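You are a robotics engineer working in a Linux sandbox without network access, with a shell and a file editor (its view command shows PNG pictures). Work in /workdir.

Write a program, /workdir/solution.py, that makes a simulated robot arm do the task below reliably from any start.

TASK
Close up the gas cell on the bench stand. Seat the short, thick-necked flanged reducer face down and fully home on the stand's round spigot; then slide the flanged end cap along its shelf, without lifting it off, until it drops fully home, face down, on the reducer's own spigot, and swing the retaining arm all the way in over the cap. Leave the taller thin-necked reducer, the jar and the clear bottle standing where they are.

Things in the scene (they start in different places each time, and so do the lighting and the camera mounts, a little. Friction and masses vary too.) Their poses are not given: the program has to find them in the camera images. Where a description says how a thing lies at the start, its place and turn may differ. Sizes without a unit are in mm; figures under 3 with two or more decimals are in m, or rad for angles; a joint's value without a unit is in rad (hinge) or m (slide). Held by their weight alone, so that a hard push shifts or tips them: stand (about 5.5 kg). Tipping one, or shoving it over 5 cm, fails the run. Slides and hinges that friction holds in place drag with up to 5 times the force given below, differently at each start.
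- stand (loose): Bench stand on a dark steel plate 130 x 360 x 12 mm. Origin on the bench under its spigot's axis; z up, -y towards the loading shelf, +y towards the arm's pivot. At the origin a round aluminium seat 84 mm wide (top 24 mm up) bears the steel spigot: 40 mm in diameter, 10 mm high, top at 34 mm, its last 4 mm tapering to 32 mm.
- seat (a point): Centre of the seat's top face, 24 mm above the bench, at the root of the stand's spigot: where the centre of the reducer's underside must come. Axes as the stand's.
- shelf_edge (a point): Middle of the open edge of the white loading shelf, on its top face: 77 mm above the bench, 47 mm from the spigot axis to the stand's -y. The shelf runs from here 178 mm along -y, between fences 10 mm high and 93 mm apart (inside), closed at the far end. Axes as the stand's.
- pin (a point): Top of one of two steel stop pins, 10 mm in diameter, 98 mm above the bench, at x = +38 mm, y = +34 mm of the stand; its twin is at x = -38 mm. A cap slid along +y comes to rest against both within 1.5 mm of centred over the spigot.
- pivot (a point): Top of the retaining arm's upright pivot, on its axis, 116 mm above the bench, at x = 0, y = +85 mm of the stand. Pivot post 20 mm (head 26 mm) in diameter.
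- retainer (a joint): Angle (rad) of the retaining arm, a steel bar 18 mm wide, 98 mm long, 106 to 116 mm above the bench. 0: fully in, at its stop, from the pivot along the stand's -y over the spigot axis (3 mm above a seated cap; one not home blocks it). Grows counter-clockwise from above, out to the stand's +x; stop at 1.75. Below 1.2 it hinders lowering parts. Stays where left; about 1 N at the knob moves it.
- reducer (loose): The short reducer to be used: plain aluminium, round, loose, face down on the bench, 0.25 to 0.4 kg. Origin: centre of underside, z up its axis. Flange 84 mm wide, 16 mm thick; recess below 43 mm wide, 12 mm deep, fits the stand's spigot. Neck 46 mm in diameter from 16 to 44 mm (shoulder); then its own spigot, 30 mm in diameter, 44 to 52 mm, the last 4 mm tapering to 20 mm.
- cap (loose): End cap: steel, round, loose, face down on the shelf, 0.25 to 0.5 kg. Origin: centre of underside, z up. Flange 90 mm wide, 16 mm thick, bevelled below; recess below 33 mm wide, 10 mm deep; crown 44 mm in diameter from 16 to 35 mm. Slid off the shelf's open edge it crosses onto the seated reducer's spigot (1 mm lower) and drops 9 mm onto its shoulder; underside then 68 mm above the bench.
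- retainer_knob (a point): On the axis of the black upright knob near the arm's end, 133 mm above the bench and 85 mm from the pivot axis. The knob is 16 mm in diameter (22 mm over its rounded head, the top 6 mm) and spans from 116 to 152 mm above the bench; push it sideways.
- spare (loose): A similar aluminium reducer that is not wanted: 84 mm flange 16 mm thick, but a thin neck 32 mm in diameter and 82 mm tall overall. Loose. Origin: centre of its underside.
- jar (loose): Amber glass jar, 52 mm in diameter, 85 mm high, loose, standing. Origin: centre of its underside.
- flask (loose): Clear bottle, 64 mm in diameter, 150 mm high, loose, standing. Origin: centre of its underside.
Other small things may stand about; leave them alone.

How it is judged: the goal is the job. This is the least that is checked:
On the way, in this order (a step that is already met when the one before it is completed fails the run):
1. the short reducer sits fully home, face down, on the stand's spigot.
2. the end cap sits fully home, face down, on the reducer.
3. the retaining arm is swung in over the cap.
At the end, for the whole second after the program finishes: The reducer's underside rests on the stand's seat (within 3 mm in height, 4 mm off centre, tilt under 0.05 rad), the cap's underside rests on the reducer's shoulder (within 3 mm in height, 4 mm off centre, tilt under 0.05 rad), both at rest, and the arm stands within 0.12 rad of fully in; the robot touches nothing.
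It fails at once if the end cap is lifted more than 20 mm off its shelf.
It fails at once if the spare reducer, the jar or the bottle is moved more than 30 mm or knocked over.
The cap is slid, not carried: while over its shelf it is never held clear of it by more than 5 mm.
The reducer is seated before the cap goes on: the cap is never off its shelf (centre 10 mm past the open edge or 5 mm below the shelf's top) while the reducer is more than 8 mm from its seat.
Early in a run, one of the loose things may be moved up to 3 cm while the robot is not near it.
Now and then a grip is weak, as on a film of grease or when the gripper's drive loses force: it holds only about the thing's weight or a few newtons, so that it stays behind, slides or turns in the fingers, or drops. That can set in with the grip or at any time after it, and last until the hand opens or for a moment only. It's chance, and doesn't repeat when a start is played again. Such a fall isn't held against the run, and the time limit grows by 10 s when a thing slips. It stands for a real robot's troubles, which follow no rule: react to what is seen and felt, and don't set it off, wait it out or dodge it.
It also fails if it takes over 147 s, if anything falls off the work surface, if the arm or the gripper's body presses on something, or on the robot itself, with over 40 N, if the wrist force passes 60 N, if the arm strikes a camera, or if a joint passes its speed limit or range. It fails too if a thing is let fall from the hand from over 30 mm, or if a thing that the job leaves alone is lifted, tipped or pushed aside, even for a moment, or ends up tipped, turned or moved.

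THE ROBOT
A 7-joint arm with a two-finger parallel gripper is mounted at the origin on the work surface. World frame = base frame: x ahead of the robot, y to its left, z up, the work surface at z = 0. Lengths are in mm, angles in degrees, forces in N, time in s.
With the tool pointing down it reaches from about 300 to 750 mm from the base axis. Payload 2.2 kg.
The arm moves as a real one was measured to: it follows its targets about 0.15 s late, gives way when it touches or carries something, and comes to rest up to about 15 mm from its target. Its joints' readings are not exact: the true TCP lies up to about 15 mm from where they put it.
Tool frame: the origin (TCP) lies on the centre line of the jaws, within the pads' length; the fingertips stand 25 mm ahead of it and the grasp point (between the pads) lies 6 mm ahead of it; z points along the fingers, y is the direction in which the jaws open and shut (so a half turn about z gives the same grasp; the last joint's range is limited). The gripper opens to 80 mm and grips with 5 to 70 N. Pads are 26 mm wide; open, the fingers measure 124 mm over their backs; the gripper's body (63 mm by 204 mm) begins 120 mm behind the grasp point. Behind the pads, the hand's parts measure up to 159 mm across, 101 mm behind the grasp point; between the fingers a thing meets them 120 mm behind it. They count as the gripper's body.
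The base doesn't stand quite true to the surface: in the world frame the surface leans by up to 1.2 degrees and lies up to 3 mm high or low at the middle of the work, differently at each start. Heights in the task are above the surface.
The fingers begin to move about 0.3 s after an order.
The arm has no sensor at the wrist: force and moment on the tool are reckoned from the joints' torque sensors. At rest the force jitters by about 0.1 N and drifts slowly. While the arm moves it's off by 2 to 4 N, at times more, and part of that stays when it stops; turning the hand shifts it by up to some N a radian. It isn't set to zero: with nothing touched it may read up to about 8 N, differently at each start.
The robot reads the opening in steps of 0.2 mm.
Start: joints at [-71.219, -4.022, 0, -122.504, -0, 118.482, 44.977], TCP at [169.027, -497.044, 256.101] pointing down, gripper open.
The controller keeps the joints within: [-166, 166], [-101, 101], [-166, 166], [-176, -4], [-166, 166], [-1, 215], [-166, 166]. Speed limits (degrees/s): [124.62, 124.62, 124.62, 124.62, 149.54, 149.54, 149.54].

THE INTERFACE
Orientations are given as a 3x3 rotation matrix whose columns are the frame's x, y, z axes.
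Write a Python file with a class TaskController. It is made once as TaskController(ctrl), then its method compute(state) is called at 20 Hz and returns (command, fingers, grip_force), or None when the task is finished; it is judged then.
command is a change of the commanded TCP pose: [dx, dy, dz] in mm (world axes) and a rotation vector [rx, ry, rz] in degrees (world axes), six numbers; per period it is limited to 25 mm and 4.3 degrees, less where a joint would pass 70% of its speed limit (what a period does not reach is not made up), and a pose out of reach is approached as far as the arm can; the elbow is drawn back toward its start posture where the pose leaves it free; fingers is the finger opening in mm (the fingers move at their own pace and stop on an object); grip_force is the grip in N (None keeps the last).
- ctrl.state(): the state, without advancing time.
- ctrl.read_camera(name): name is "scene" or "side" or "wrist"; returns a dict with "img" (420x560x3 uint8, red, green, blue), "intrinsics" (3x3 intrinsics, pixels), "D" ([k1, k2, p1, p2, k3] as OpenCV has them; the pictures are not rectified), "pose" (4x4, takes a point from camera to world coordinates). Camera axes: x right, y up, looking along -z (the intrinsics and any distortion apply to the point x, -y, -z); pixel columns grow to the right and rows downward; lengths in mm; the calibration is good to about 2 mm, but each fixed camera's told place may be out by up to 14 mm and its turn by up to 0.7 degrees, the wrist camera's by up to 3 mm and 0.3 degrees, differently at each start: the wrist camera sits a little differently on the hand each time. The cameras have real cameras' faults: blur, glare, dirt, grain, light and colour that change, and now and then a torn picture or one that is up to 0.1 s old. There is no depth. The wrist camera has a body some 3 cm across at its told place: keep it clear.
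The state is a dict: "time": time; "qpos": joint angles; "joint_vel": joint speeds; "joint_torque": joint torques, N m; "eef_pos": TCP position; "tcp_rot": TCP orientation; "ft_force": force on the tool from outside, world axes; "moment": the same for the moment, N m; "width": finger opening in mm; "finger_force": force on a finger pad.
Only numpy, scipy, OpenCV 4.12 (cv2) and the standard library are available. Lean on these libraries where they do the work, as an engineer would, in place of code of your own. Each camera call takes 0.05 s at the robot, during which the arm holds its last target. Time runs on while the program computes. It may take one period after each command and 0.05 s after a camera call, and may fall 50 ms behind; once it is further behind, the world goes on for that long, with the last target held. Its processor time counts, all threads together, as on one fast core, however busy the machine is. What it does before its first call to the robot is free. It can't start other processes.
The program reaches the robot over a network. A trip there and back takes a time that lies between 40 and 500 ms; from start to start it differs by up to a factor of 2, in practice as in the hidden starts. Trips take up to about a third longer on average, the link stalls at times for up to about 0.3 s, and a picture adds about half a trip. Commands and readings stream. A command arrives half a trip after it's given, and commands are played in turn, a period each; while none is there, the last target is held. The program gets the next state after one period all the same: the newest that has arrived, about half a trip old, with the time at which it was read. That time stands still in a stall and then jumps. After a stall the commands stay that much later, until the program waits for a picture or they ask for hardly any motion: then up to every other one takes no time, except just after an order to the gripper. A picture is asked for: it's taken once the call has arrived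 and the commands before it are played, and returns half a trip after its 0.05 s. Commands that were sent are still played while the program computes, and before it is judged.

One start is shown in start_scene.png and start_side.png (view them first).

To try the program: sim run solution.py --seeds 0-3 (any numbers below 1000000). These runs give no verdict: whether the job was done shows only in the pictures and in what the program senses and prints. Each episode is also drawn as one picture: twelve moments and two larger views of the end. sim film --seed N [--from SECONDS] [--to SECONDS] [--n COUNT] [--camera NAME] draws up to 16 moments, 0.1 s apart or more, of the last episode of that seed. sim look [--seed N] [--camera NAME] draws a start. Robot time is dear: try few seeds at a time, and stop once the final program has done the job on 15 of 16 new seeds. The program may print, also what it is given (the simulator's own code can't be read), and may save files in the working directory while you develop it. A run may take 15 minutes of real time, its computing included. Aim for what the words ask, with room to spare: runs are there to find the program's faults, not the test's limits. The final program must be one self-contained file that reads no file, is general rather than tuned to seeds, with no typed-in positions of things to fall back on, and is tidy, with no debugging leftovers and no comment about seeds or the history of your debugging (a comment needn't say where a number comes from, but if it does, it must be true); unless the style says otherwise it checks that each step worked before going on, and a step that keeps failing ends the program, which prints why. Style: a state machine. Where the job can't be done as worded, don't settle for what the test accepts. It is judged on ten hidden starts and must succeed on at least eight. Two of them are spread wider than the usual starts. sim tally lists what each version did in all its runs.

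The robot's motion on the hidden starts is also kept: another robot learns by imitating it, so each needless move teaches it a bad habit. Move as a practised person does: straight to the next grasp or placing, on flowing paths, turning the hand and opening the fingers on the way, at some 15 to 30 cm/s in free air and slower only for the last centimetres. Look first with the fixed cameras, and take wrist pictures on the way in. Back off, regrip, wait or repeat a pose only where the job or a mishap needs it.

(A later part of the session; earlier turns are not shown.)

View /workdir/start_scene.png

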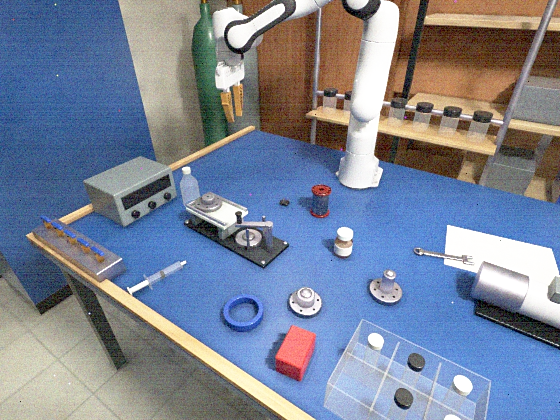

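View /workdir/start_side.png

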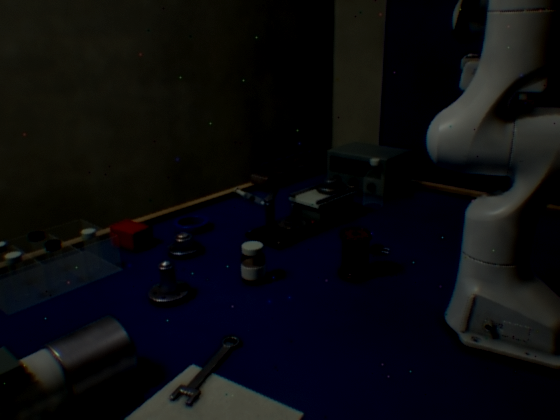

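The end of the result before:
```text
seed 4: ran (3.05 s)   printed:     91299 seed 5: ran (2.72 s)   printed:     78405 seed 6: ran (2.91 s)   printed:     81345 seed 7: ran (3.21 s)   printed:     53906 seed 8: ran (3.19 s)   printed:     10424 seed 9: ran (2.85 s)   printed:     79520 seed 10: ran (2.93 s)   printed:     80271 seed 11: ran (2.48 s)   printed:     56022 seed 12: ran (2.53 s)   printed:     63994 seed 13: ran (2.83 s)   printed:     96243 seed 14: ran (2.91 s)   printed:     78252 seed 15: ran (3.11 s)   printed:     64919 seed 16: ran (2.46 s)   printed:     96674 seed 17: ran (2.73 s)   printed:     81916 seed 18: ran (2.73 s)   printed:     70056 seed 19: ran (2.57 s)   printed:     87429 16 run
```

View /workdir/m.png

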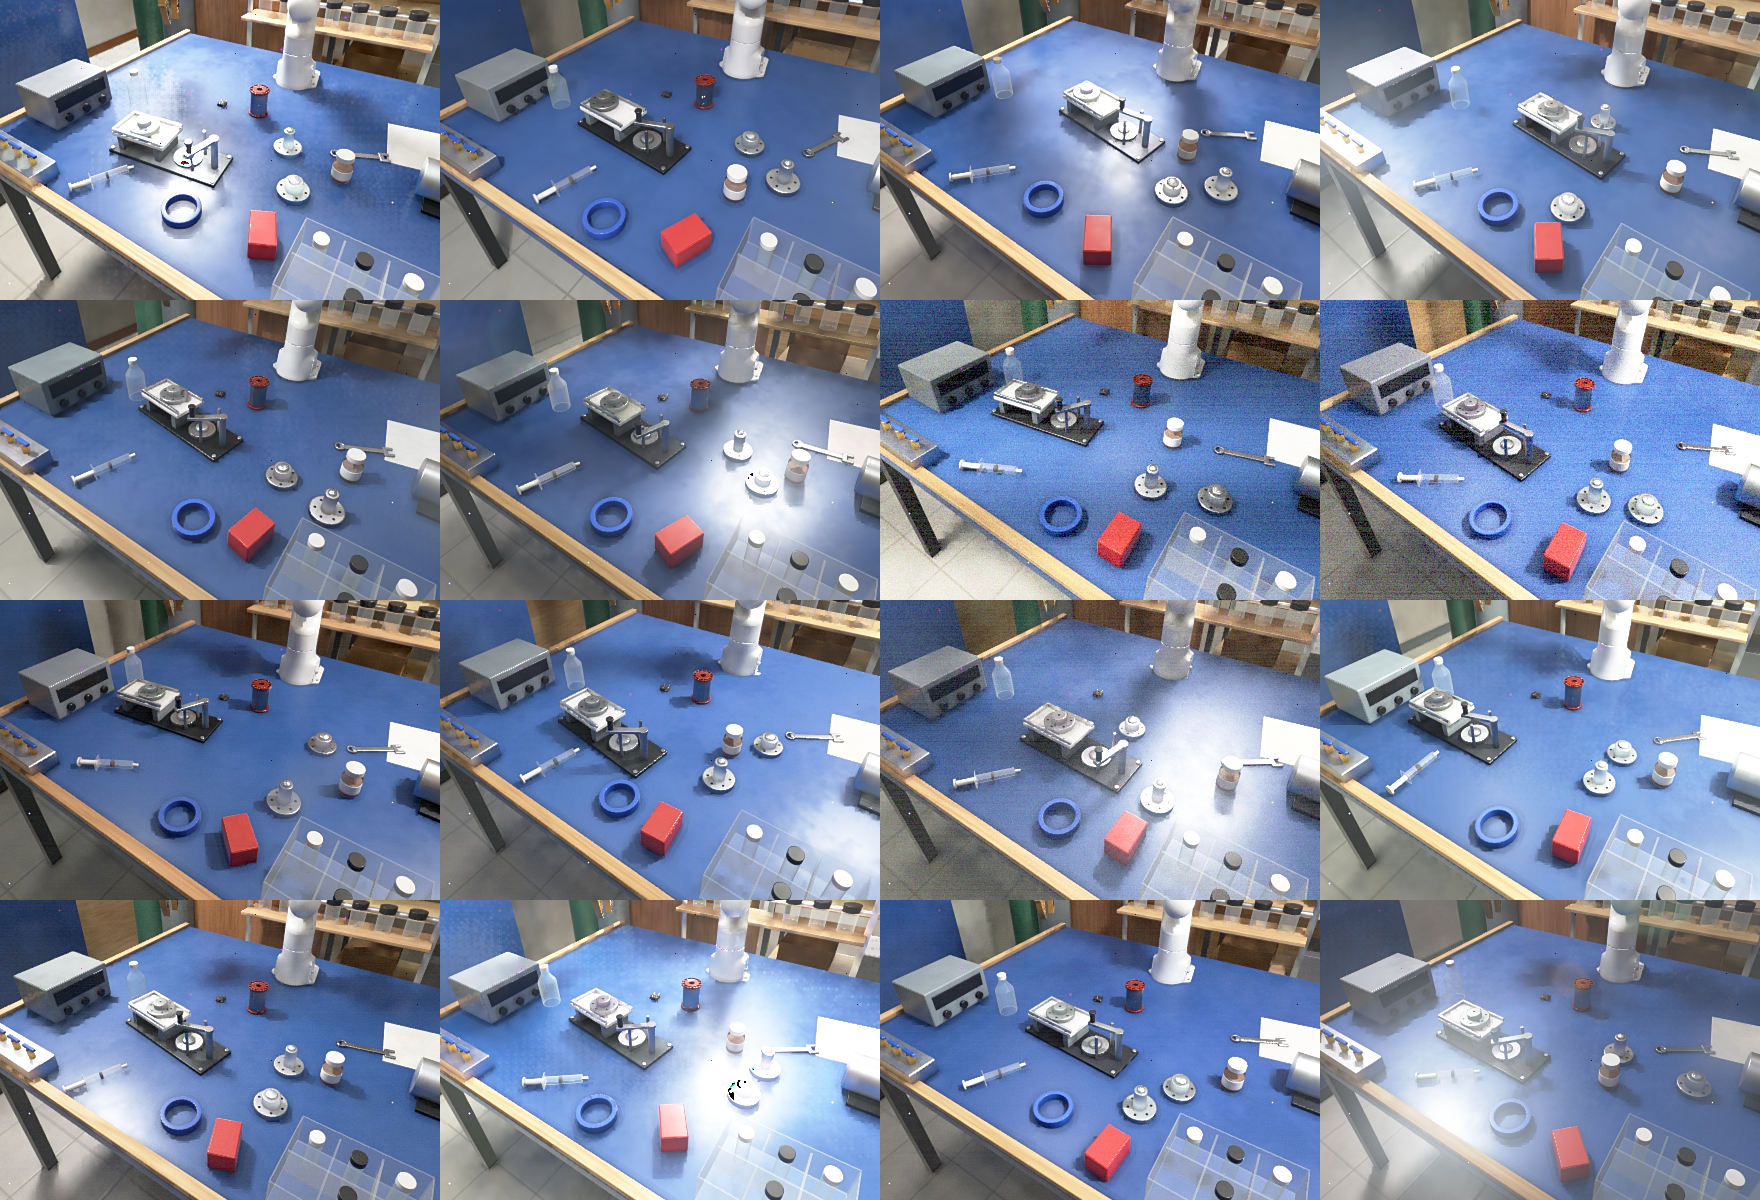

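```bash
cd /workdir; cat > meas.py <<'E'
import cv2,numpy as np,pickle
from scipy.optimize import least_squares
from scipy.spatial.transform import Rotation as Ro
def proj(d,P):
    c=(P-d['pose'][:3,3])@d['pose'][:3,:3]*[1,-1,-1]
    return cv2.projectPoints(c.reshape(-1,3),np.zeros(3),np.zeros(3),np.array(d['intrinsics']),np.array(d['D']))[0].reshape(-1,2)
P=[pickle.load(open(f'data/p{k}.pkl','rb'))[0] for k in range(4)]
M=np.array([[-38,34,98],[38,34,98],[0,85,116],[0,0,24.]])
out=[]
for d,uv,idx in ((P[3][5],np.array([[439,292],[646,277],[531.5,134],[549.5,343]]),[0,1,2,3]),(P[1][4],np.array([[683,1079],[886,1108],[837,956],[719,1136]])-[0,756],[0,1,2,3])):
    uv=(uv+.5)/1.8-.5
    f=lambda x:Ro.from_rotvec(x[3:],degrees=True).apply(M)+x[:3]
    r=least_squares(lambda x:np.r_[(proj(d,f(x))-uv).ravel(),x[3:5]*.3],[520,0,0,0,0,0]);print(r.x,r.fun)
    x=r.x
    for z in (12,77,87):
        X,Y=np.meshgrid(np.arange(-80,80,.5),np.arange(130,-260,-.5))
        m=proj(d,Ro.from_rotvec(x[3:],degrees=True).apply(np.c_[X.ravel(),Y.ravel(),0*X.ravel()+z])+x[:3]).reshape(*X.shape,2).astype('f')
        im=cv2.remap(np.ascontiguousarray(d['img'][...,::-1]),m,None,cv2.INTER_CUBIC)
        for gx in (-65,-46.5,46.5,65): im[::4,int((gx+80)*2)]=(0,0,255)
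        for gy in (115,100,0,-47,-225): im[int((130-gy)*2),::4]=(0,0,255)
        out.append(im)
cv2.imwrite('m.png',np.hstack(out))
ims=[P[3][2]['img'][0:400,180:440],P[1][2]['img'][0:400,280:540],P[2][2]['img'][0:400,300:560]]
cv2.imwrite('m2.png',cv2.resize(np.hstack(ims)[...,::-1],None,fx=2.5,fy=2.5,interpolation=cv2.INTER_CUBIC))
ims=[P[2][0]['img'][130:330,170:450],P[2][1]['img'][130:330,130:410]]
ims2=[P[0][0]['img'][130:330,170:450],P[0][1]['img'][130:330,130:410]]
cv2.imwrite('m3.png',cv2.resize(np.vstack([np.hstack(ims),np.hstack(ims2)])[...,::-1],None,fx=3.3,fy=3.3,interpolation=cv2.INTER_CUBIC))
E
python3 meas.py
```

View /workdir/m.png

View /workdir/m2.png

View /workdir/m3.png

```text
[526.59337555  10.16837819   5.47334149  -0.82978151  -2.51681248
   3.31454651] [ 0.56967201  0.05949634  0.09631673  0.34708073 -0.34644167 -0.30047303
 -0.35584386 -0.0963894  -0.24893445 -0.75504374]
[ 6.11286510e+02 -9.53365527e+00  6.03955661e+00  3.18808397e-01
 -2.33092703e+00 -8.73614407e+00] [ 0.56029429  0.49051014 -0.49207631  0.53677602 -0.08081242 -0.75387845
  0.0323867  -0.23382992  0.09564252 -0.69927811]
```

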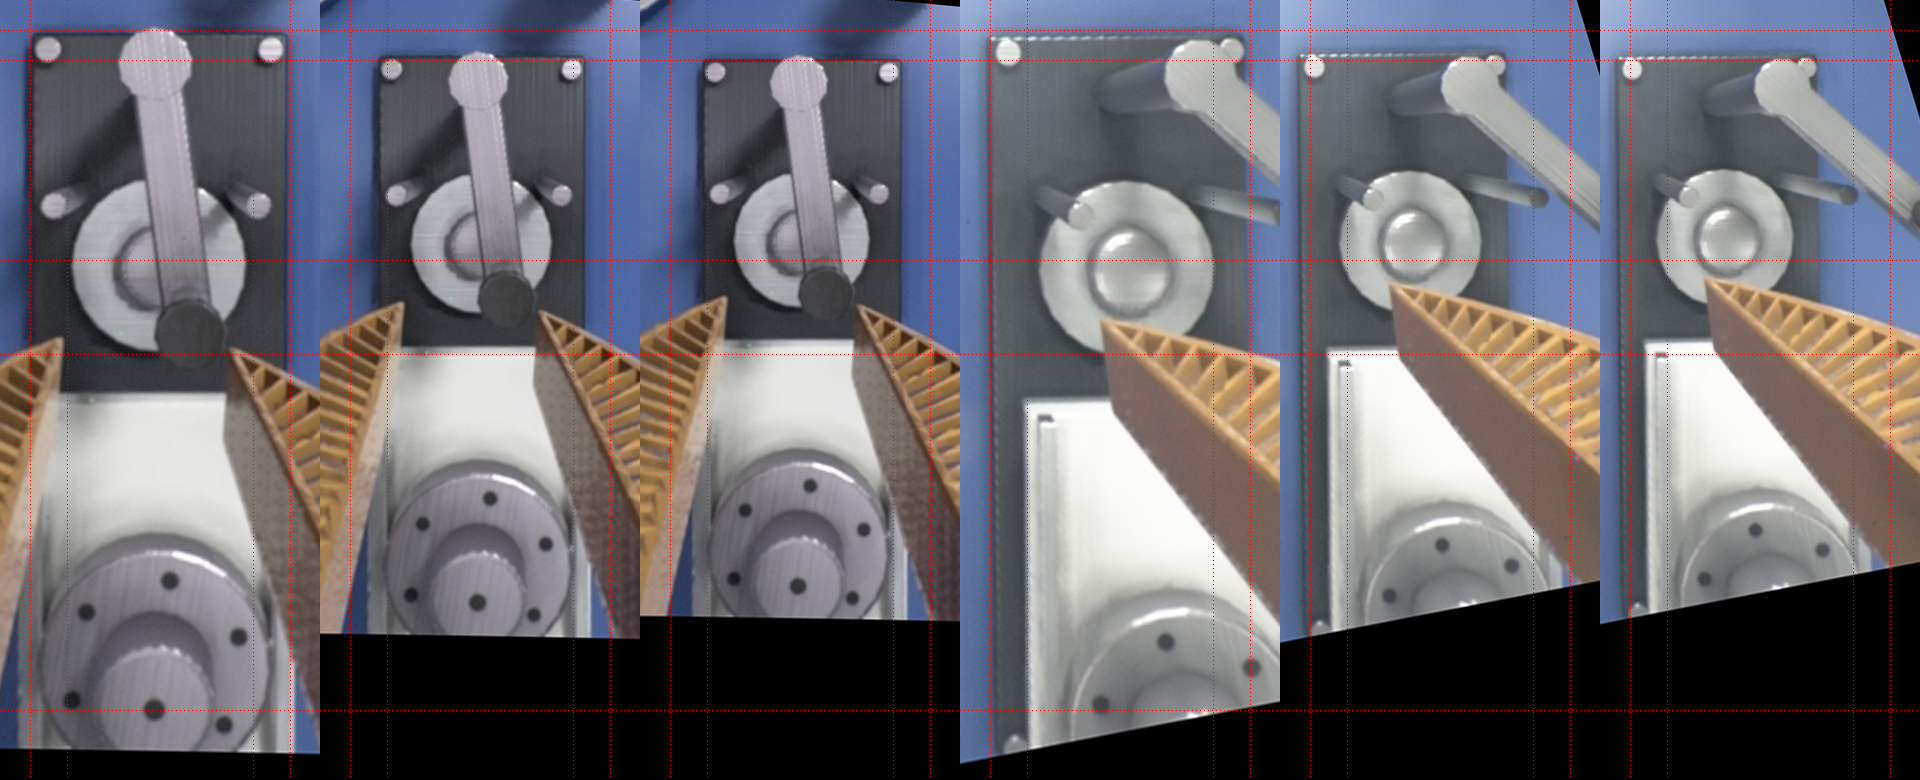

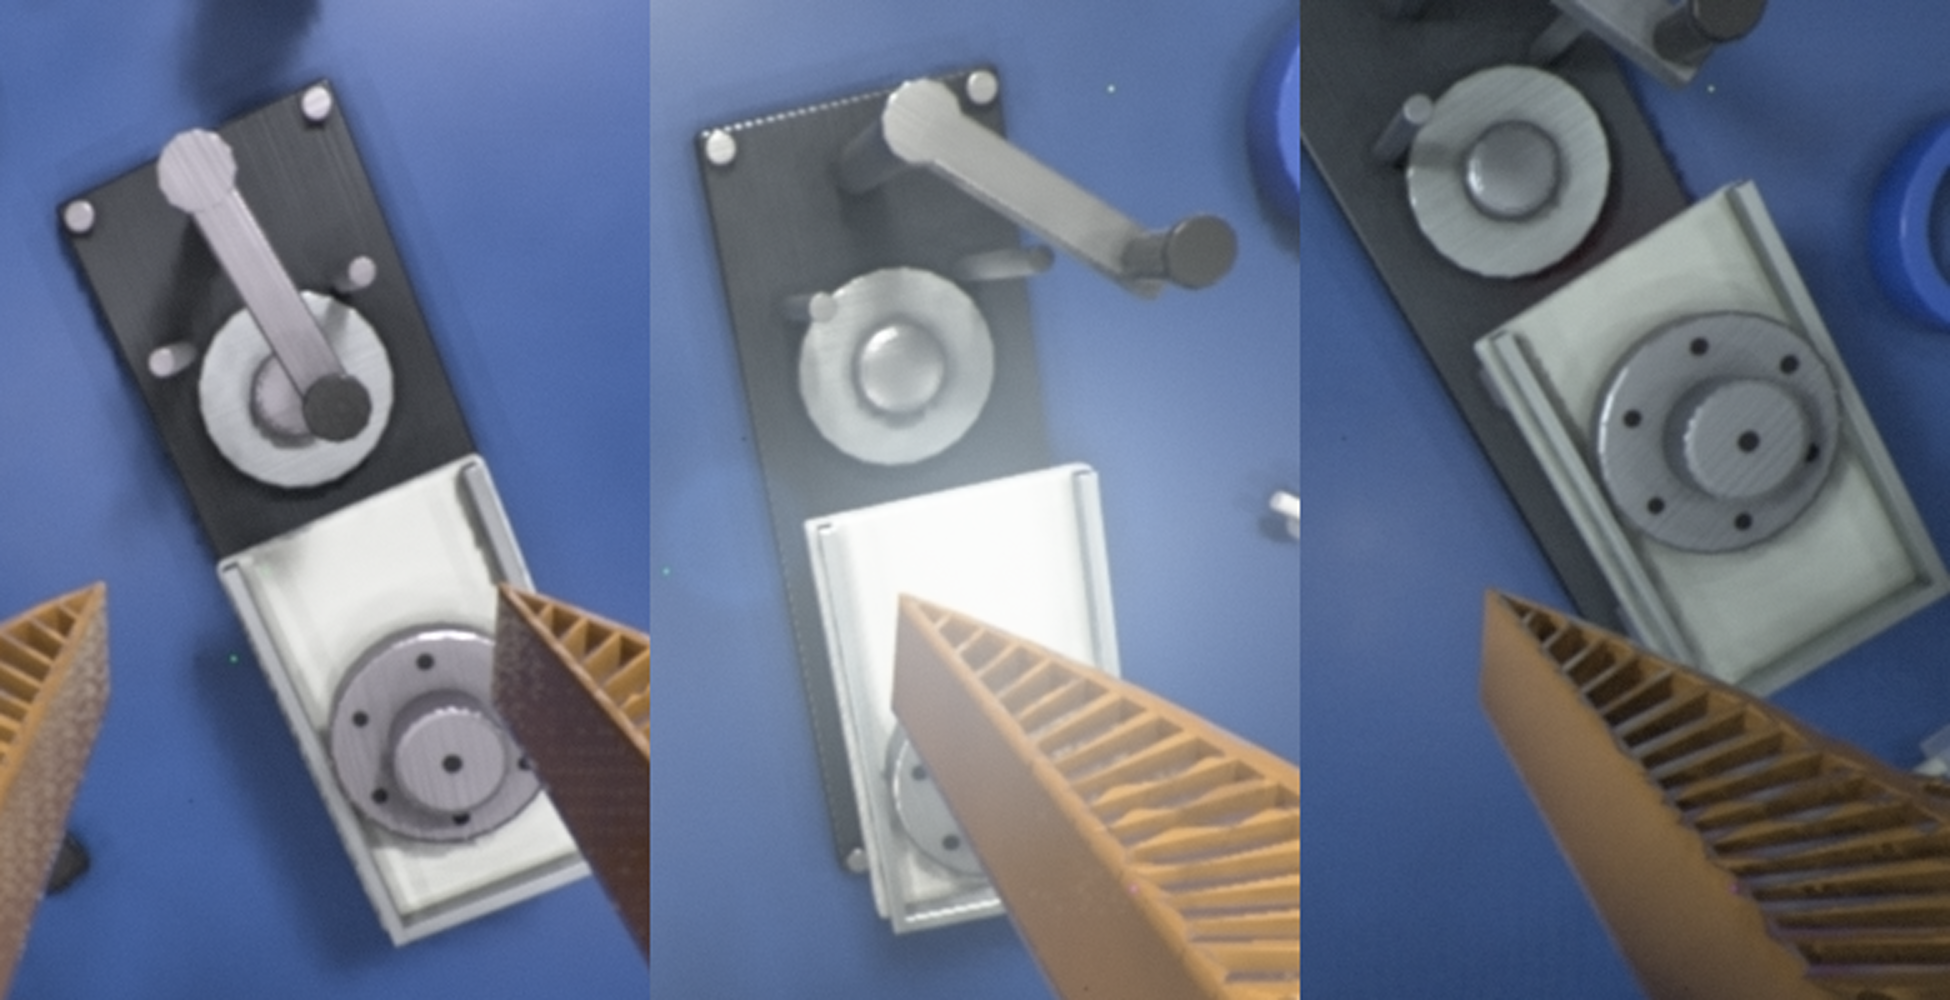

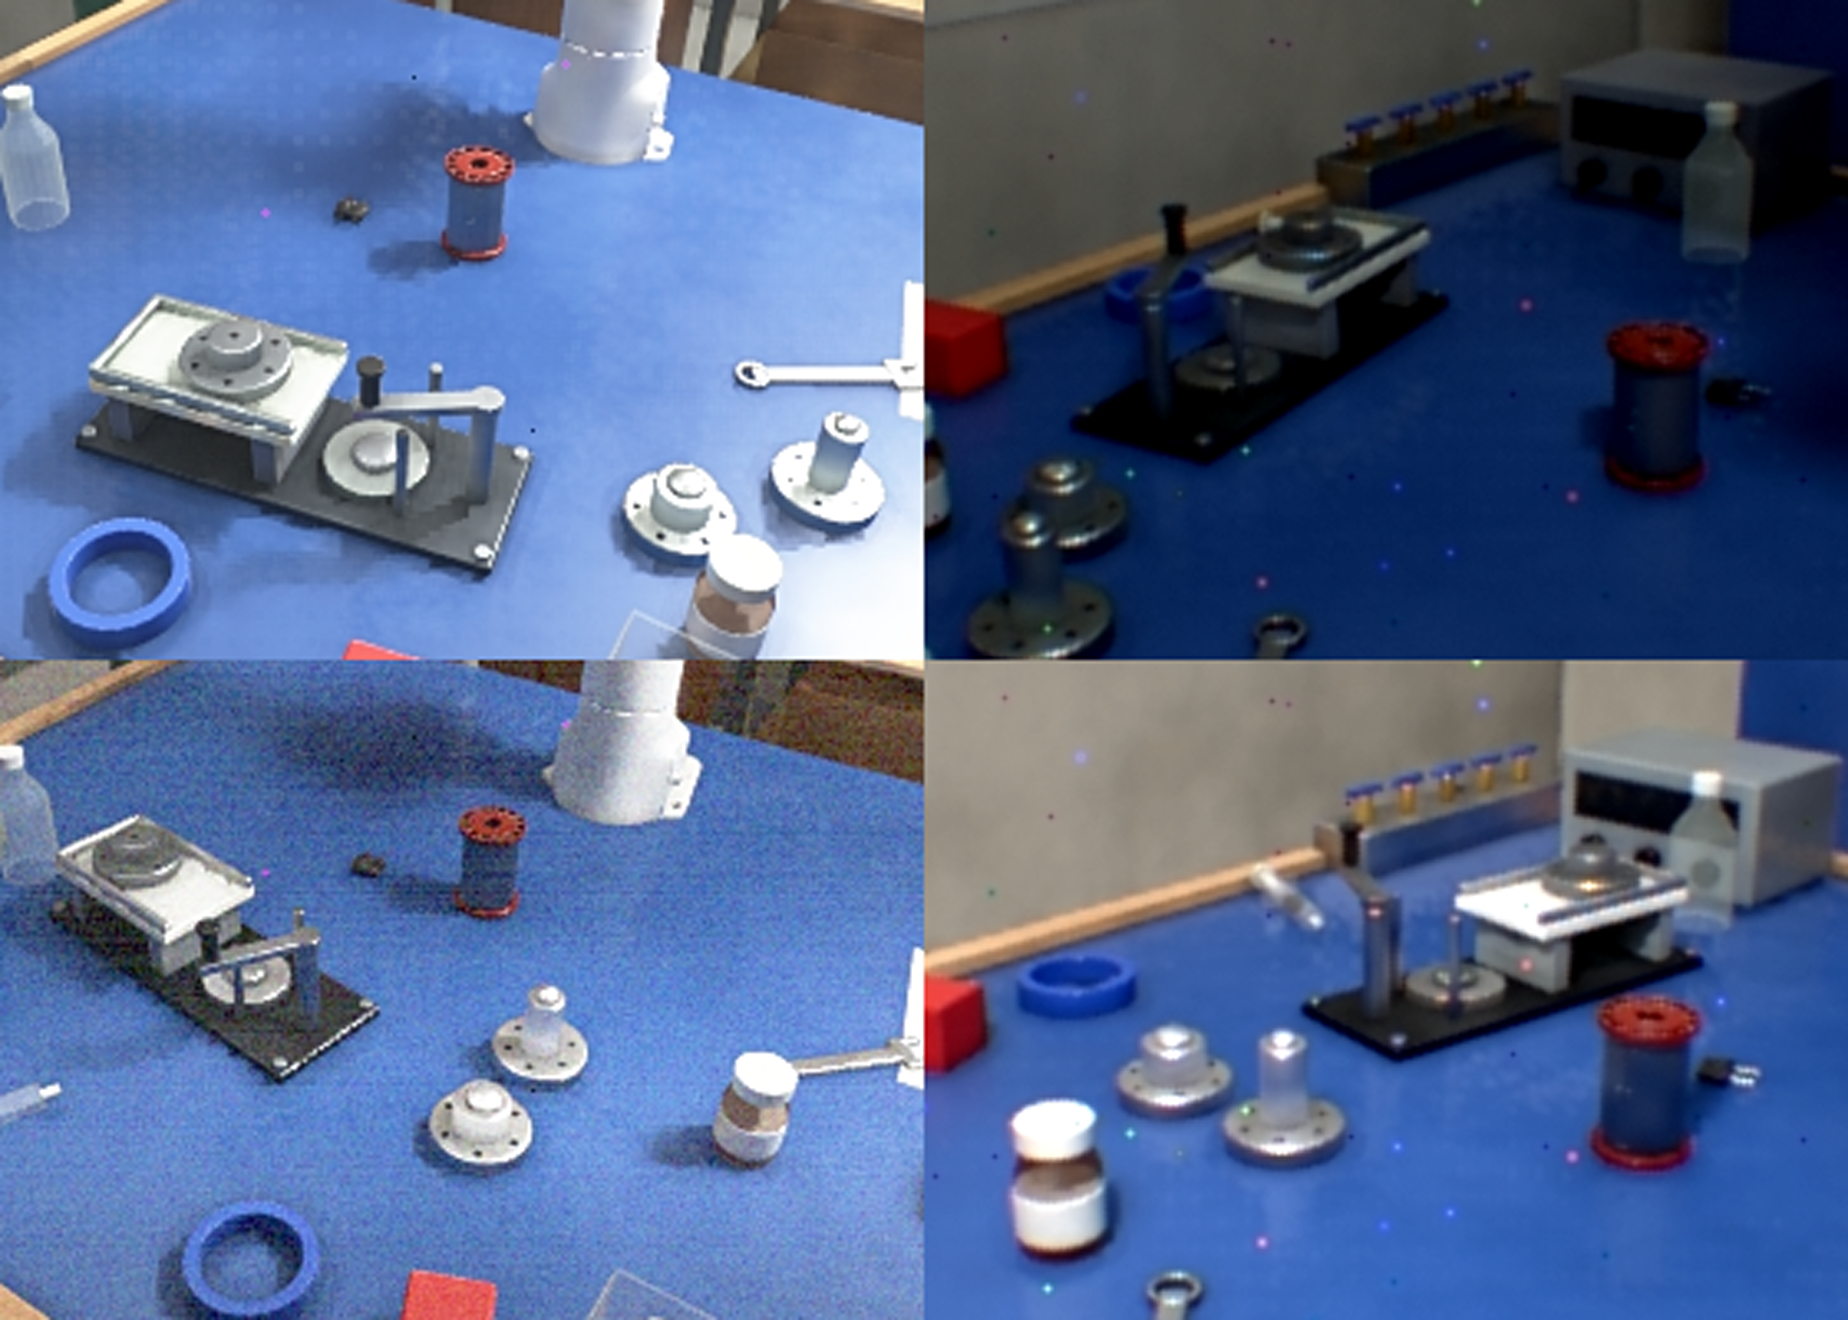

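```bash
cd /workdir; cat > vis.py <<'E'
import numpy as np
import cv2
from scipy.optimize import least_squares
from scipy.spatial.transform import Rotation

cv2.setNumThreads(1)


# ---------------------------------------------------------------- geometry

def frame(pos=(0, 0, 0), yaw=0.0):
    """4x4 pose at pos, turned by yaw degrees about z."""
    c, s = np.cos(np.radians(yaw)), np.sin(np.radians(yaw))
    return np.array([[c, -s, 0, pos[0]], [s, c, 0, pos[1]], [0, 0, 1, pos[2]], [0, 0, 0, 1.0]])


def turn(degrees):
    return Rotation.from_rotvec(degrees, degrees=True).as_matrix()


def turn_between(a, b):
    """Rotation vector (degrees, world axes) that takes orientation a to b."""
    return Rotation.from_matrix(b @ a.T).as_rotvec(degrees=True)


def nudged(pose, step):
    """pose moved by step[:3] and turned about its own origin by step[3:]."""
    out = pose.copy()
    out[:3, 3] += step[:3]
    out[:3, :3] = turn(step[3:]) @ pose[:3, :3]
    return out


def apply(pose, points):
    return np.asarray(points, float) @ pose[:3, :3].T + pose[:3, 3]


def local(pose, points):
    return (np.asarray(points, float) - pose[:3, 3]) @ pose[:3, :3]


def heading(pose):
    return np.degrees(np.arctan2(pose[1, 0], pose[0, 0]))


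def segment(a, b, spacing):
    """Sample points along a straight edge, each with the edge's direction."""
    a, b = np.array(a, float), np.array(b, float)
    length = np.linalg.norm(b - a)
    n = max(1, round(length / spacing))
    u = (np.arange(n)[:, None] + 0.5) / n
    return np.hstack([a + u * (b - a), np.tile((b - a) / length, (n, 1))])


def circle(x, y, z, r, spacing):
    t = np.linspace(0, 2 * np.pi, max(8, round(2 * np.pi * r / spacing)), endpoint=False)
    c, s = np.cos(t), np.sin(t)
    return np.column_stack([x + r * c, y + r * s, z + 0 * t, -s, c, 0 * t])


def slab(start, ray, low, high):
    """Range of t over which start + t * ray lies between low and high."""
    ray = np.where(np.abs(ray) < 1e-9, 1e-9, ray)
    a, b = (low - start) / ray, (high - start) / ray
    return np.minimum(a, b), np.maximum(a, b)


SKIN = 0.4      # solids are shrunk by this much so that they don't hide their own edges


class Cylinder:
    def __init__(self, r, z0, z1, x=0.0, y=0.0, foot=True):
        self.r, self.z0, self.z1, self.x, self.y, self.foot = r, z0, z1, x, y, foot

    def edges(self, eye, spacing):
        out = [circle(self.x, self.y, self.z1, self.r, spacing)]
        if self.foot:
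            out.append(circle(self.x, self.y, self.z0, self.r, spacing))
        dx, dy = eye[0] - self.x, eye[1] - self.y
        if np.hypot(dx, dy) > 1.5 * self.r and self.z1 - self.z0 > spacing:
            for side in (-1, 1):
                t = np.arctan2(dy, dx) + side * np.arccos(self.r / np.hypot(dx, dy))
                x, y = self.x + self.r * np.cos(t), self.y + self.r * np.sin(t)
                out.append(segment((x, y, self.z0), (x, y, self.z1), spacing))
        return np.vstack(out)

    def hides(self, points, eye):
        ray = eye - points
        p, d = points[:, :2] - (self.x, self.y), ray[:, :2]
        a, b = (d * d).sum(1) + 1e-9, (p * d).sum(1)
        disc = b * b - a * ((p * p).sum(1) - (self.r - SKIN) ** 2)
        root = np.sqrt(np.maximum(disc, 0))
        t0, t1 = slab(points[:, 2], ray[:, 2], self.z0 - SKIN, self.z1 - SKIN)
        return np.maximum(np.maximum(t0, (-b - root) / a), 0) < np.minimum(t1, (root - b) / a)


class Box:
    def __init__(self, x, y, z):
        self.low, self.high = np.sort(np.array([x, y, z], float)).T

    def edges(self, eye, spacing):
        (x0, y0, z0), (x1, y1, z1) = self.low, self.high
        ring = [(x0, y0), (x1, y0), (x1, y1), (x0, y1)]
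        return np.vstack([segment((*a, z), (*b, z), 1.5 * spacing) for z in (z0, z1)
                          for a, b in zip(ring, ring[1:] + ring[:1])])

    def hides(self, points, eye):
        t0, t1 = slab(points, eye - points, self.low + SKIN, self.high - SKIN)
        return np.maximum(t0.max(1), 0) < t1.min(1)


class Holes:
    """Ring of six bolt holes in a flange."""

    def __init__(self, ring, r, z):
        t = np.radians(np.arange(0, 360, 60))
        self.samples = np.vstack([circle(ring * np.cos(a), ring * np.sin(a), z, r, 2.0) for a in t])

    def edges(self, eye, spacing):
        return self.samples

    def hides(self, points, eye):
        return np.zeros(len(points), bool)


STAND = [Box((-65, 65), (-245, 115), (0, 12)),
         Box((-56, 56), (-231, -47), (69, 77)),
         Box((-52.5, -46.5), (-231, -53), (77, 87)), Box((46.5, 52.5), (-231, -53), (77, 87)),
         Box((-46.5, 46.5), (-231, -225), (77, 87)),
         Cylinder(42, 12, 24, foot=False), Cylinder(20, 24, 30, foot=False),
         Cylinder(5, 12, 98, -38, 34, False), Cylinder(5, 12, 98, 38, 34, False),
         Cylinder(10, 12, 106, 0, 85, False), Cylinder(13, 106, 116, 0, 85, False),
         Cylinder(6, 12, 15, -56, 106, False), Cylinder(6, 12, 15, 56, 106, False)]
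RETAINER = [Box((-9, 9), (-98, 0), (106, 116)), Cylinder(8, 116, 146, 0, -85, False),
            Cylinder(11, 146, 150, 0, -85, False)]
REDUCER = [Cylinder(42, 0, 16), Cylinder(23, 16, 44), Cylinder(15, 44, 48, foot=False)]
SPARE = [Cylinder(42, 0, 16), Cylinder(16, 16, 74), Cylinder(11, 74, 80, foot=False)]
JAR = [Cylinder(26, 0, 62), Cylinder(23, 70, 85)]
CAP = [Cylinder(45, 2, 16), Cylinder(22, 16, 35), Cylinder(3.2, 34, 35, foot=False)]
REDUCER_HOLES = [Holes(33, 3.2, 16)]
CAP_HOLES = [Holes(36, 3.2, 16)]


# ---------------------------------------------------------------- vision

class Picture:
    """A rectified picture with its edge field, in which solid models are sought and fitted."""

    def __init__(self, shot):
        self.K = np.array(shot["intrinsics"], float)
        img = cv2.undistort(shot["img"], self.K, np.array(shot["D"], float))
        self.img = cv2.GaussianBlur(np.sqrt(img.astype(np.float32) + 8), (0, 0), 0.7)
        self.free = np.zeros(img.shape[:2], np.uint8)
        self.free[5:-5, 5:-5] = 1
        gx, gy = (cv2.Sobel(self.img, cv2.CV_32F, *d, scale=0.125) for d in ((1, 0), (0, 1)))
        xx, yy, xy = (cv2.transform(g, np.ones((1, 3))) for g in (gx * gx, gy * gy, gx * gy))
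        self.noise = np.sqrt(np.median((xx + yy)[::3, ::3])) + 0.03
        # Edge direction as a double-angle vector, whose length saturates at 1 on a clear edge.
        self.field = np.dstack([xx - yy, 2 * xy]) / (xx + yy + (2.5 * self.noise) ** 2)[..., None]
        self.blurred = {}
        self.place(np.array(shot["pose"], float))

    def place(self, pose):
        self.pose, self.eye = pose, pose[:3, 3]
        self.P = self.K @ np.diag([1, -1, -1]) @ pose[:3, :3].T

    def project(self, points):
        h = (points - self.eye) @ self.P.T
        return h[..., :2] / np.maximum(h[..., 2:], 1)

    def normals(self, points, tangents):
        t = self.project(points + tangents) - self.project(points)
        return t[..., ::-1] * (1, -1) / (np.linalg.norm(t, axis=-1, keepdims=True) + 1e-9)

    def sees(self, uv):
        h, w = self.free.shape
        return self.free[np.clip(uv[:, 1], 0, h - 1).astype(int), np.clip(uv[:, 0], 0, w - 1).astype(int)] > 0

    def outline(self, model, pose, others=(), spacing=4.0):
        """Points and directions (model frame) of the edges that no solid hides."""
        eye = local(pose, self.eye)
        samples = np.vstack([solid.edges(eye, spacing) for solid in model])
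        for solids, at in ((model, pose), *others):
            points, eye = local(at, apply(pose, samples[:, :3])), local(at, self.eye)
            samples = samples[~np.any([solid.hides(points, eye) for solid in solids], axis=0)]
        return samples[:, :3], samples[:, 3:]

    def scores(self, outline, pose, shifts, blur):
        """How well the outline lies on the picture's edges, for each shift of the pose."""
        if blur not in self.blurred:
            field = self.field * self.free[..., None]
            self.blurred[blur] = cv2.GaussianBlur(field, (0, 0), blur) * max(1, blur / 1.5)
        points, tangents = apply(pose, outline[0]), outline[1] @ pose[:3, :3].T
        if len(points) == 0:
            return np.zeros(len(shifts))
        nx, ny = self.normals(points + shifts.mean(0), tangents).T
        wanted = np.column_stack([nx * nx - ny * ny, 2 * nx * ny]).astype(np.float32)
        a, b = ((points - self.eye) @ self.P.T).astype(np.float32), (shifts @ self.P.T).astype(np.float32)
        u, v, w = (b[:, None, k] + a[:, k] for k in range(3))
        found = cv2.remap(self.blurred[blur], u / w, v / w, cv2.INTER_NEAREST)
        return found.reshape(len(shifts), -1) @ wanted.ravel() / len(points)

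    def search(self, model, poses, shifts, blur, others=(), spacing=4.0):
        """The best of the poses, each tried at all the shifts: (score, pose)."""
        best = []
        for pose in poses:
            s = self.scores(self.outline(model, pose, others, spacing), pose, shifts, blur)
            best.append((s.max(), frame(shifts[s.argmax()]) @ pose))
        return max(best, key=lambda b: b[0])

    def nearest_edges(self, uv, normals, reach):
        """Offset along each normal to the clearest edge near by, and that edge's weight."""
        along = np.arange(-reach - 1, reach + 1.01, 0.5)
        rows = uv[:, None] + along[:, None] * normals[:, None]
        across = (normals[:, ::-1] * (1, -1))[:, None]
        profile = sum(cv2.remap(self.img, (rows + k * across).astype(np.float32), None, cv2.INTER_LINEAR)
                      for k in (-1, 0, 1)) / 3
        slope = np.linalg.norm(profile[:, 2:] - profile[:, :-2], axis=2)
        before, here, after, at = slope[:, :-2], slope[:, 1:-1], slope[:, 2:], along[2:-2]
        merit = np.sqrt(here) * ((here >= before) & (here > after)) * np.exp(-0.7 * (at / reach) ** 2)
        pick = np.arange(len(uv)), merit.argmax(1)
        a, b, c = before[pick], here[pick], after[pick]
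        offset = at[pick[1]] + np.clip(0.25 * (c - a) / np.maximum(2 * b - a - c, 1e-6), -0.25, 0.25)
        return offset, (merit[pick] > 0) * b * b / (b * b + (3 * self.noise) ** 2)

    def fit(self, model, pose, prior, spread, others=(), reaches=(5, 3, 2, 2)):
        """Pull the model onto the edges, held near prior by spread (mm and degrees, world axes).

        Returns the pose and the share of its visible outline that lies on an edge.
        """
        points, tangents = self.outline(model, pose, others)
        keep = self.sees(self.project(apply(pose, points)))
        points, tangents = points[keep], tangents[keep]
        if len(points) < 12:
            return pose, 0.0
        for reach in reaches:
            world = apply(pose, points)
            uv, normals = self.project(world), self.normals(world, tangents @ pose[:3, :3].T)
            offset, weight = self.nearest_edges(uv, normals, reach)
            slopes = np.column_stack([((self.project(apply(nudged(pose, d), points)) - uv) * normals).sum(1)
                                      for d in 0.1 * np.eye(6)]) / 0.1
            away = np.r_[pose[:3, 3] - prior[:3, 3], turn_between(prior[:3, :3], pose[:3, :3])]
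            hold, step = 1 / np.square(spread), np.zeros(6)
            for scale in (reach, reach / 2, reach / 3, reach / 3):
                w = 0.3 * weight / (1 + ((offset - slopes @ step) / scale) ** 2) ** 2
                step = np.linalg.solve(slopes.T * w @ slopes + np.diag(hold),
                                       slopes.T @ (w * offset) - hold * away)
            pose = nudged(pose, step)
        return pose, float(np.mean(weight * (np.abs(offset - slopes @ step) < 1.0)))


def grid(reach, step, heights=(0,)):
    """Horizontal shifts on a square grid."""
    r = np.arange(-(reach // step), reach // step + 1) * step
    return np.stack(np.meshgrid(r, r, heights), -1).reshape(-1, 3).astype(float)
E
cat > dbg.py <<'E'
from vis import *
import pickle,glob,time
np.set_printoptions(precision=2,suppress=True,linewidth=200)
def draw(pic,items,z=2):
    im=np.clip(pic.img**2-8,0,255); im=(im*min(4,230/np.percentile(im,99))).clip(0,255).astype('u1')[...,::-1]
    im=cv2.resize(im,None,fx=z,fy=z,interpolation=cv2.INTER_CUBIC)
    cols=[(0,0,255),(0,255,0),(0,255,255),(255,0,255),(255,255,0),(0,128,255)]
    for k,(m,T) in enumerate(items):
        P,_=pic.outline(m,T,[o for o in items if o[0] is not m],3)
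        uv=pic.project(apply(T,P)); uv=uv[pic.sees(uv)]
        for u in (uv+.5)*z-.5: cv2.circle(im,tuple(np.round(u).astype(int)),1 if z>1.6 else 0,cols[k%6],-1)
    return im
def sheet(ims,n,name='m.png'):
    ims=list(ims)
    while len(ims)%n: ims.append(0*ims[0])
    cv2.imwrite(name,np.vstack([np.hstack(ims[i:i+n]) for i in range(0,len(ims),n)]))
E
cat > t1.py <<'E'
from dbg import *
tiles=[(x,y,0) for x in (380,500,620,740) for y in range(-300,481,120)]
ims=[]
for f in sorted(glob.glob('data/[pq]*')):
    p=pickle.load(open(f,'rb'))[0]
    t=time.process_time()
    pic=Picture(p[0]); c=[]
    for yaw in range(-60,61,6):
        ol=pic.outline(STAND,frame((520,0,0),yaw),spacing=12)
        for tl in tiles:
            if abs(tl[1])>320: continue
            g=grid(60,10); s=pic.scores(ol,frame(tl,yaw),g,2.0); c.append((s.max(),yaw,g[s.argmax()]+tl))
    c.sort(key=lambda a:-a[0])
    r=[pic.search(STAND,[frame(q,y+d) for d in (-3,0,3)],grid(12,3),1.0,spacing=8) for _,y,q in c[:5]]
    s,T=max(r,key=lambda a:a[0])
    far=[a for a in c if np.linalg.norm(a[2]-T[:3,3])>50][0]
    t1=time.process_time()-t
    out=[(STAND,T)]
    txt=''
    for m in (REDUCER,SPARE,JAR):
        cc=[]
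        for tl in tiles:
            g=grid(60,3); sc=pic.scores(pic.outline(m,frame(tl),spacing=8),frame(tl),g,0.8); cc.append(np.c_[g+tl,sc])
        cc=np.vstack(cc); l=local(T,cc[:,:3]); cc=cc[~((abs(l[:,0])<95)&(l[:,1]>-275)&(l[:,1]<145))]
        b=cc[cc[:,3].argmax()]; b2=cc[np.linalg.norm(cc[:,:2]-b[:2],axis=1)>50]; b2=b2[b2[:,3].argmax()]
        txt+=f' | {b[:2]} {b[3]:.2f} {b2[3]:.2f}'; out.append((m,frame(b[:3])))
    print(f,'%.2f %.2f %.2f'%(s,c[0][0],far[0]),T[:2,3],round(heading(T)),txt,'%.2f %.2f'%(t1,time.process_time()-t))
    ims.append(draw(pic,out,1.5)[210:530,210:700])
sheet(ims,4)
E
OMP_NUM_THREADS=1 python3 t1.py
```

View /workdir/m.png

```text
data/p0.pkl 0.36 0.34 0.12 [ 540. -140.] -9  | [569. 135.] 0.49 0.30 | [458. 135.] 0.45 0.34 | [440. 324.] 0.39 0.24 0.56 0.79
data/p1.pkl 0.50 0.47 0.20 [603.  13.] -9  | [659. 219.] 0.71 0.42 | [476. 162.] 0.64 0.48 | [455. 330.] 0.54 0.32 0.53 0.75
data/p2.pkl 0.49 0.49 0.24 [650.  74.] 12  | [566. 294.] 0.50 0.40 | [473. 381.] 0.60 0.30 | [653. 354.] 0.42 0.31 0.56 0.76
data/p3.pkl 0.55 0.53 0.22 [524.  24.] 3  | [497. 267.] 0.64 0.41 | [404. 201.] 0.60 0.47 | [587. 204.] 0.64 0.36 0.57 0.79
data/q10424.pkl 0.41 0.41 0.20 [643. -73.] 6  | [602. 231.] 0.52 0.34 | [446. 150.] 0.51 0.43 | [482. 318.] 0.44 0.37 0.47 0.67
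data/q53906.pkl 0.55 0.56 0.30 [560. -53.] -6  | [407. 201.] 0.62 0.48 | [494. 327.] 0.66 0.45 | [593. 234.] 0.69 0.38 0.58 0.81
data/q56022.pkl 0.48 0.47 0.21 [454.  27.] -12  | [587. 246.] 0.67 0.40 | [506. 348.] 0.63 0.44 | [434. 225.] 0.56 0.37 0.56 0.79
data/q63994.pkl 0.50 0.48 0.23 [489.  90.] -9  | [701. 168.] 0.66 0.41 | [344.  84.] 0.47 0.43 | [485. 351.] 0.55 0.31 0.43 0.61
data/q64919.pkl 0.45 0.48 0.23 [539. -70.] -9  | [566. 204.] 0.65 0.46 | [602. 339.] 0.65 0.44 | [452. 351.] 0.55 0.29 0.39 0.62
data/q70056.pkl 0.40 0.39 0.21 [557. -53.] -9  | [539. 303.] 0.42 0.39 | [455. 201.] 0.54 0.31 | [467. 366.] 0.46 0.37 0.60 0.84
data/q78252.pkl 0.38 0.36 0.16 [ 550. -150.] 9  | [578. 351.] 0.41 0.32 | [629. 198.] 0.48 0.28 | [440. 174.] 0.43 0.27 0.61 0.86
data/q78405.pkl 0.35 0.32 0.13 [626. -97.] -3  | [590. 318.] 0.44 0.32 | [641. 201.] 0.47 0.31 | [485. 198.] 0.33 0.21 0.60 0.83
data/q79520.pkl 0.46 0.46 0.30 [ 513. -170.] 6  | [377. 249.] 0.55 0.37 | [638. 246.] 0.57 0.37 | [503. 366.] 0.45 0.26 0.57 0.81
data/q80271.pkl 0.48 0.45 0.19 [641. -70.] -9  | [404. 276.] 0.54 0.46 | [602. 216.] 0.63 0.37 | [476. 195.] 0.48 0.28 0.59 0.83
data/q81345.pkl 0.39 0.35 0.15 [610.  24.] 0  | [434.  45.] 0.50 0.25 | [434.  45.] 0.35 0.34 | [563. 366.] 0.31 0.31 0.60 0.86
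data/q81916.pkl 0.49 0.45 0.22 [ 627. -186.] -3  | [455. 225.] 0.56 0.42 | [590. 210.] 0.65 0.40 | [485. 348.] 0.46 0.30 0.60 0.83
data/q87429.pkl 0.49 0.49 0.24 [580. -93.] -9  | [650. 213.] 0.63 0.41 | [497. 198.] 0.61 0.41 | [470. 309.] 0.52 0.26 0.62 0.87
data/q91299.pkl 0.45 0.42 0.18 [550. -87.] -9  | [572. 291.] 0.36 0.27 | [572. 291.] 0.31 0.26 | [356.  12.] 0.36 0.33 0.57 0.79
data/q96243.pkl 0.51 0.50 0.22 [554.  -7.] -6  | [578. 267.] 0.66 0.45 | [686. 204.] 0.67 0.45 | [485. 378.] 0.55 0.29 0.58 0.82
data/q96674.pkl 0.41 0.41 0.21 [650. -70.] -3  | [503. 411.] 0.47 0.26 | [488. 207.] 0.43 0.33 | [596. 222.] 0.47 0.27 0.56 0.71
```

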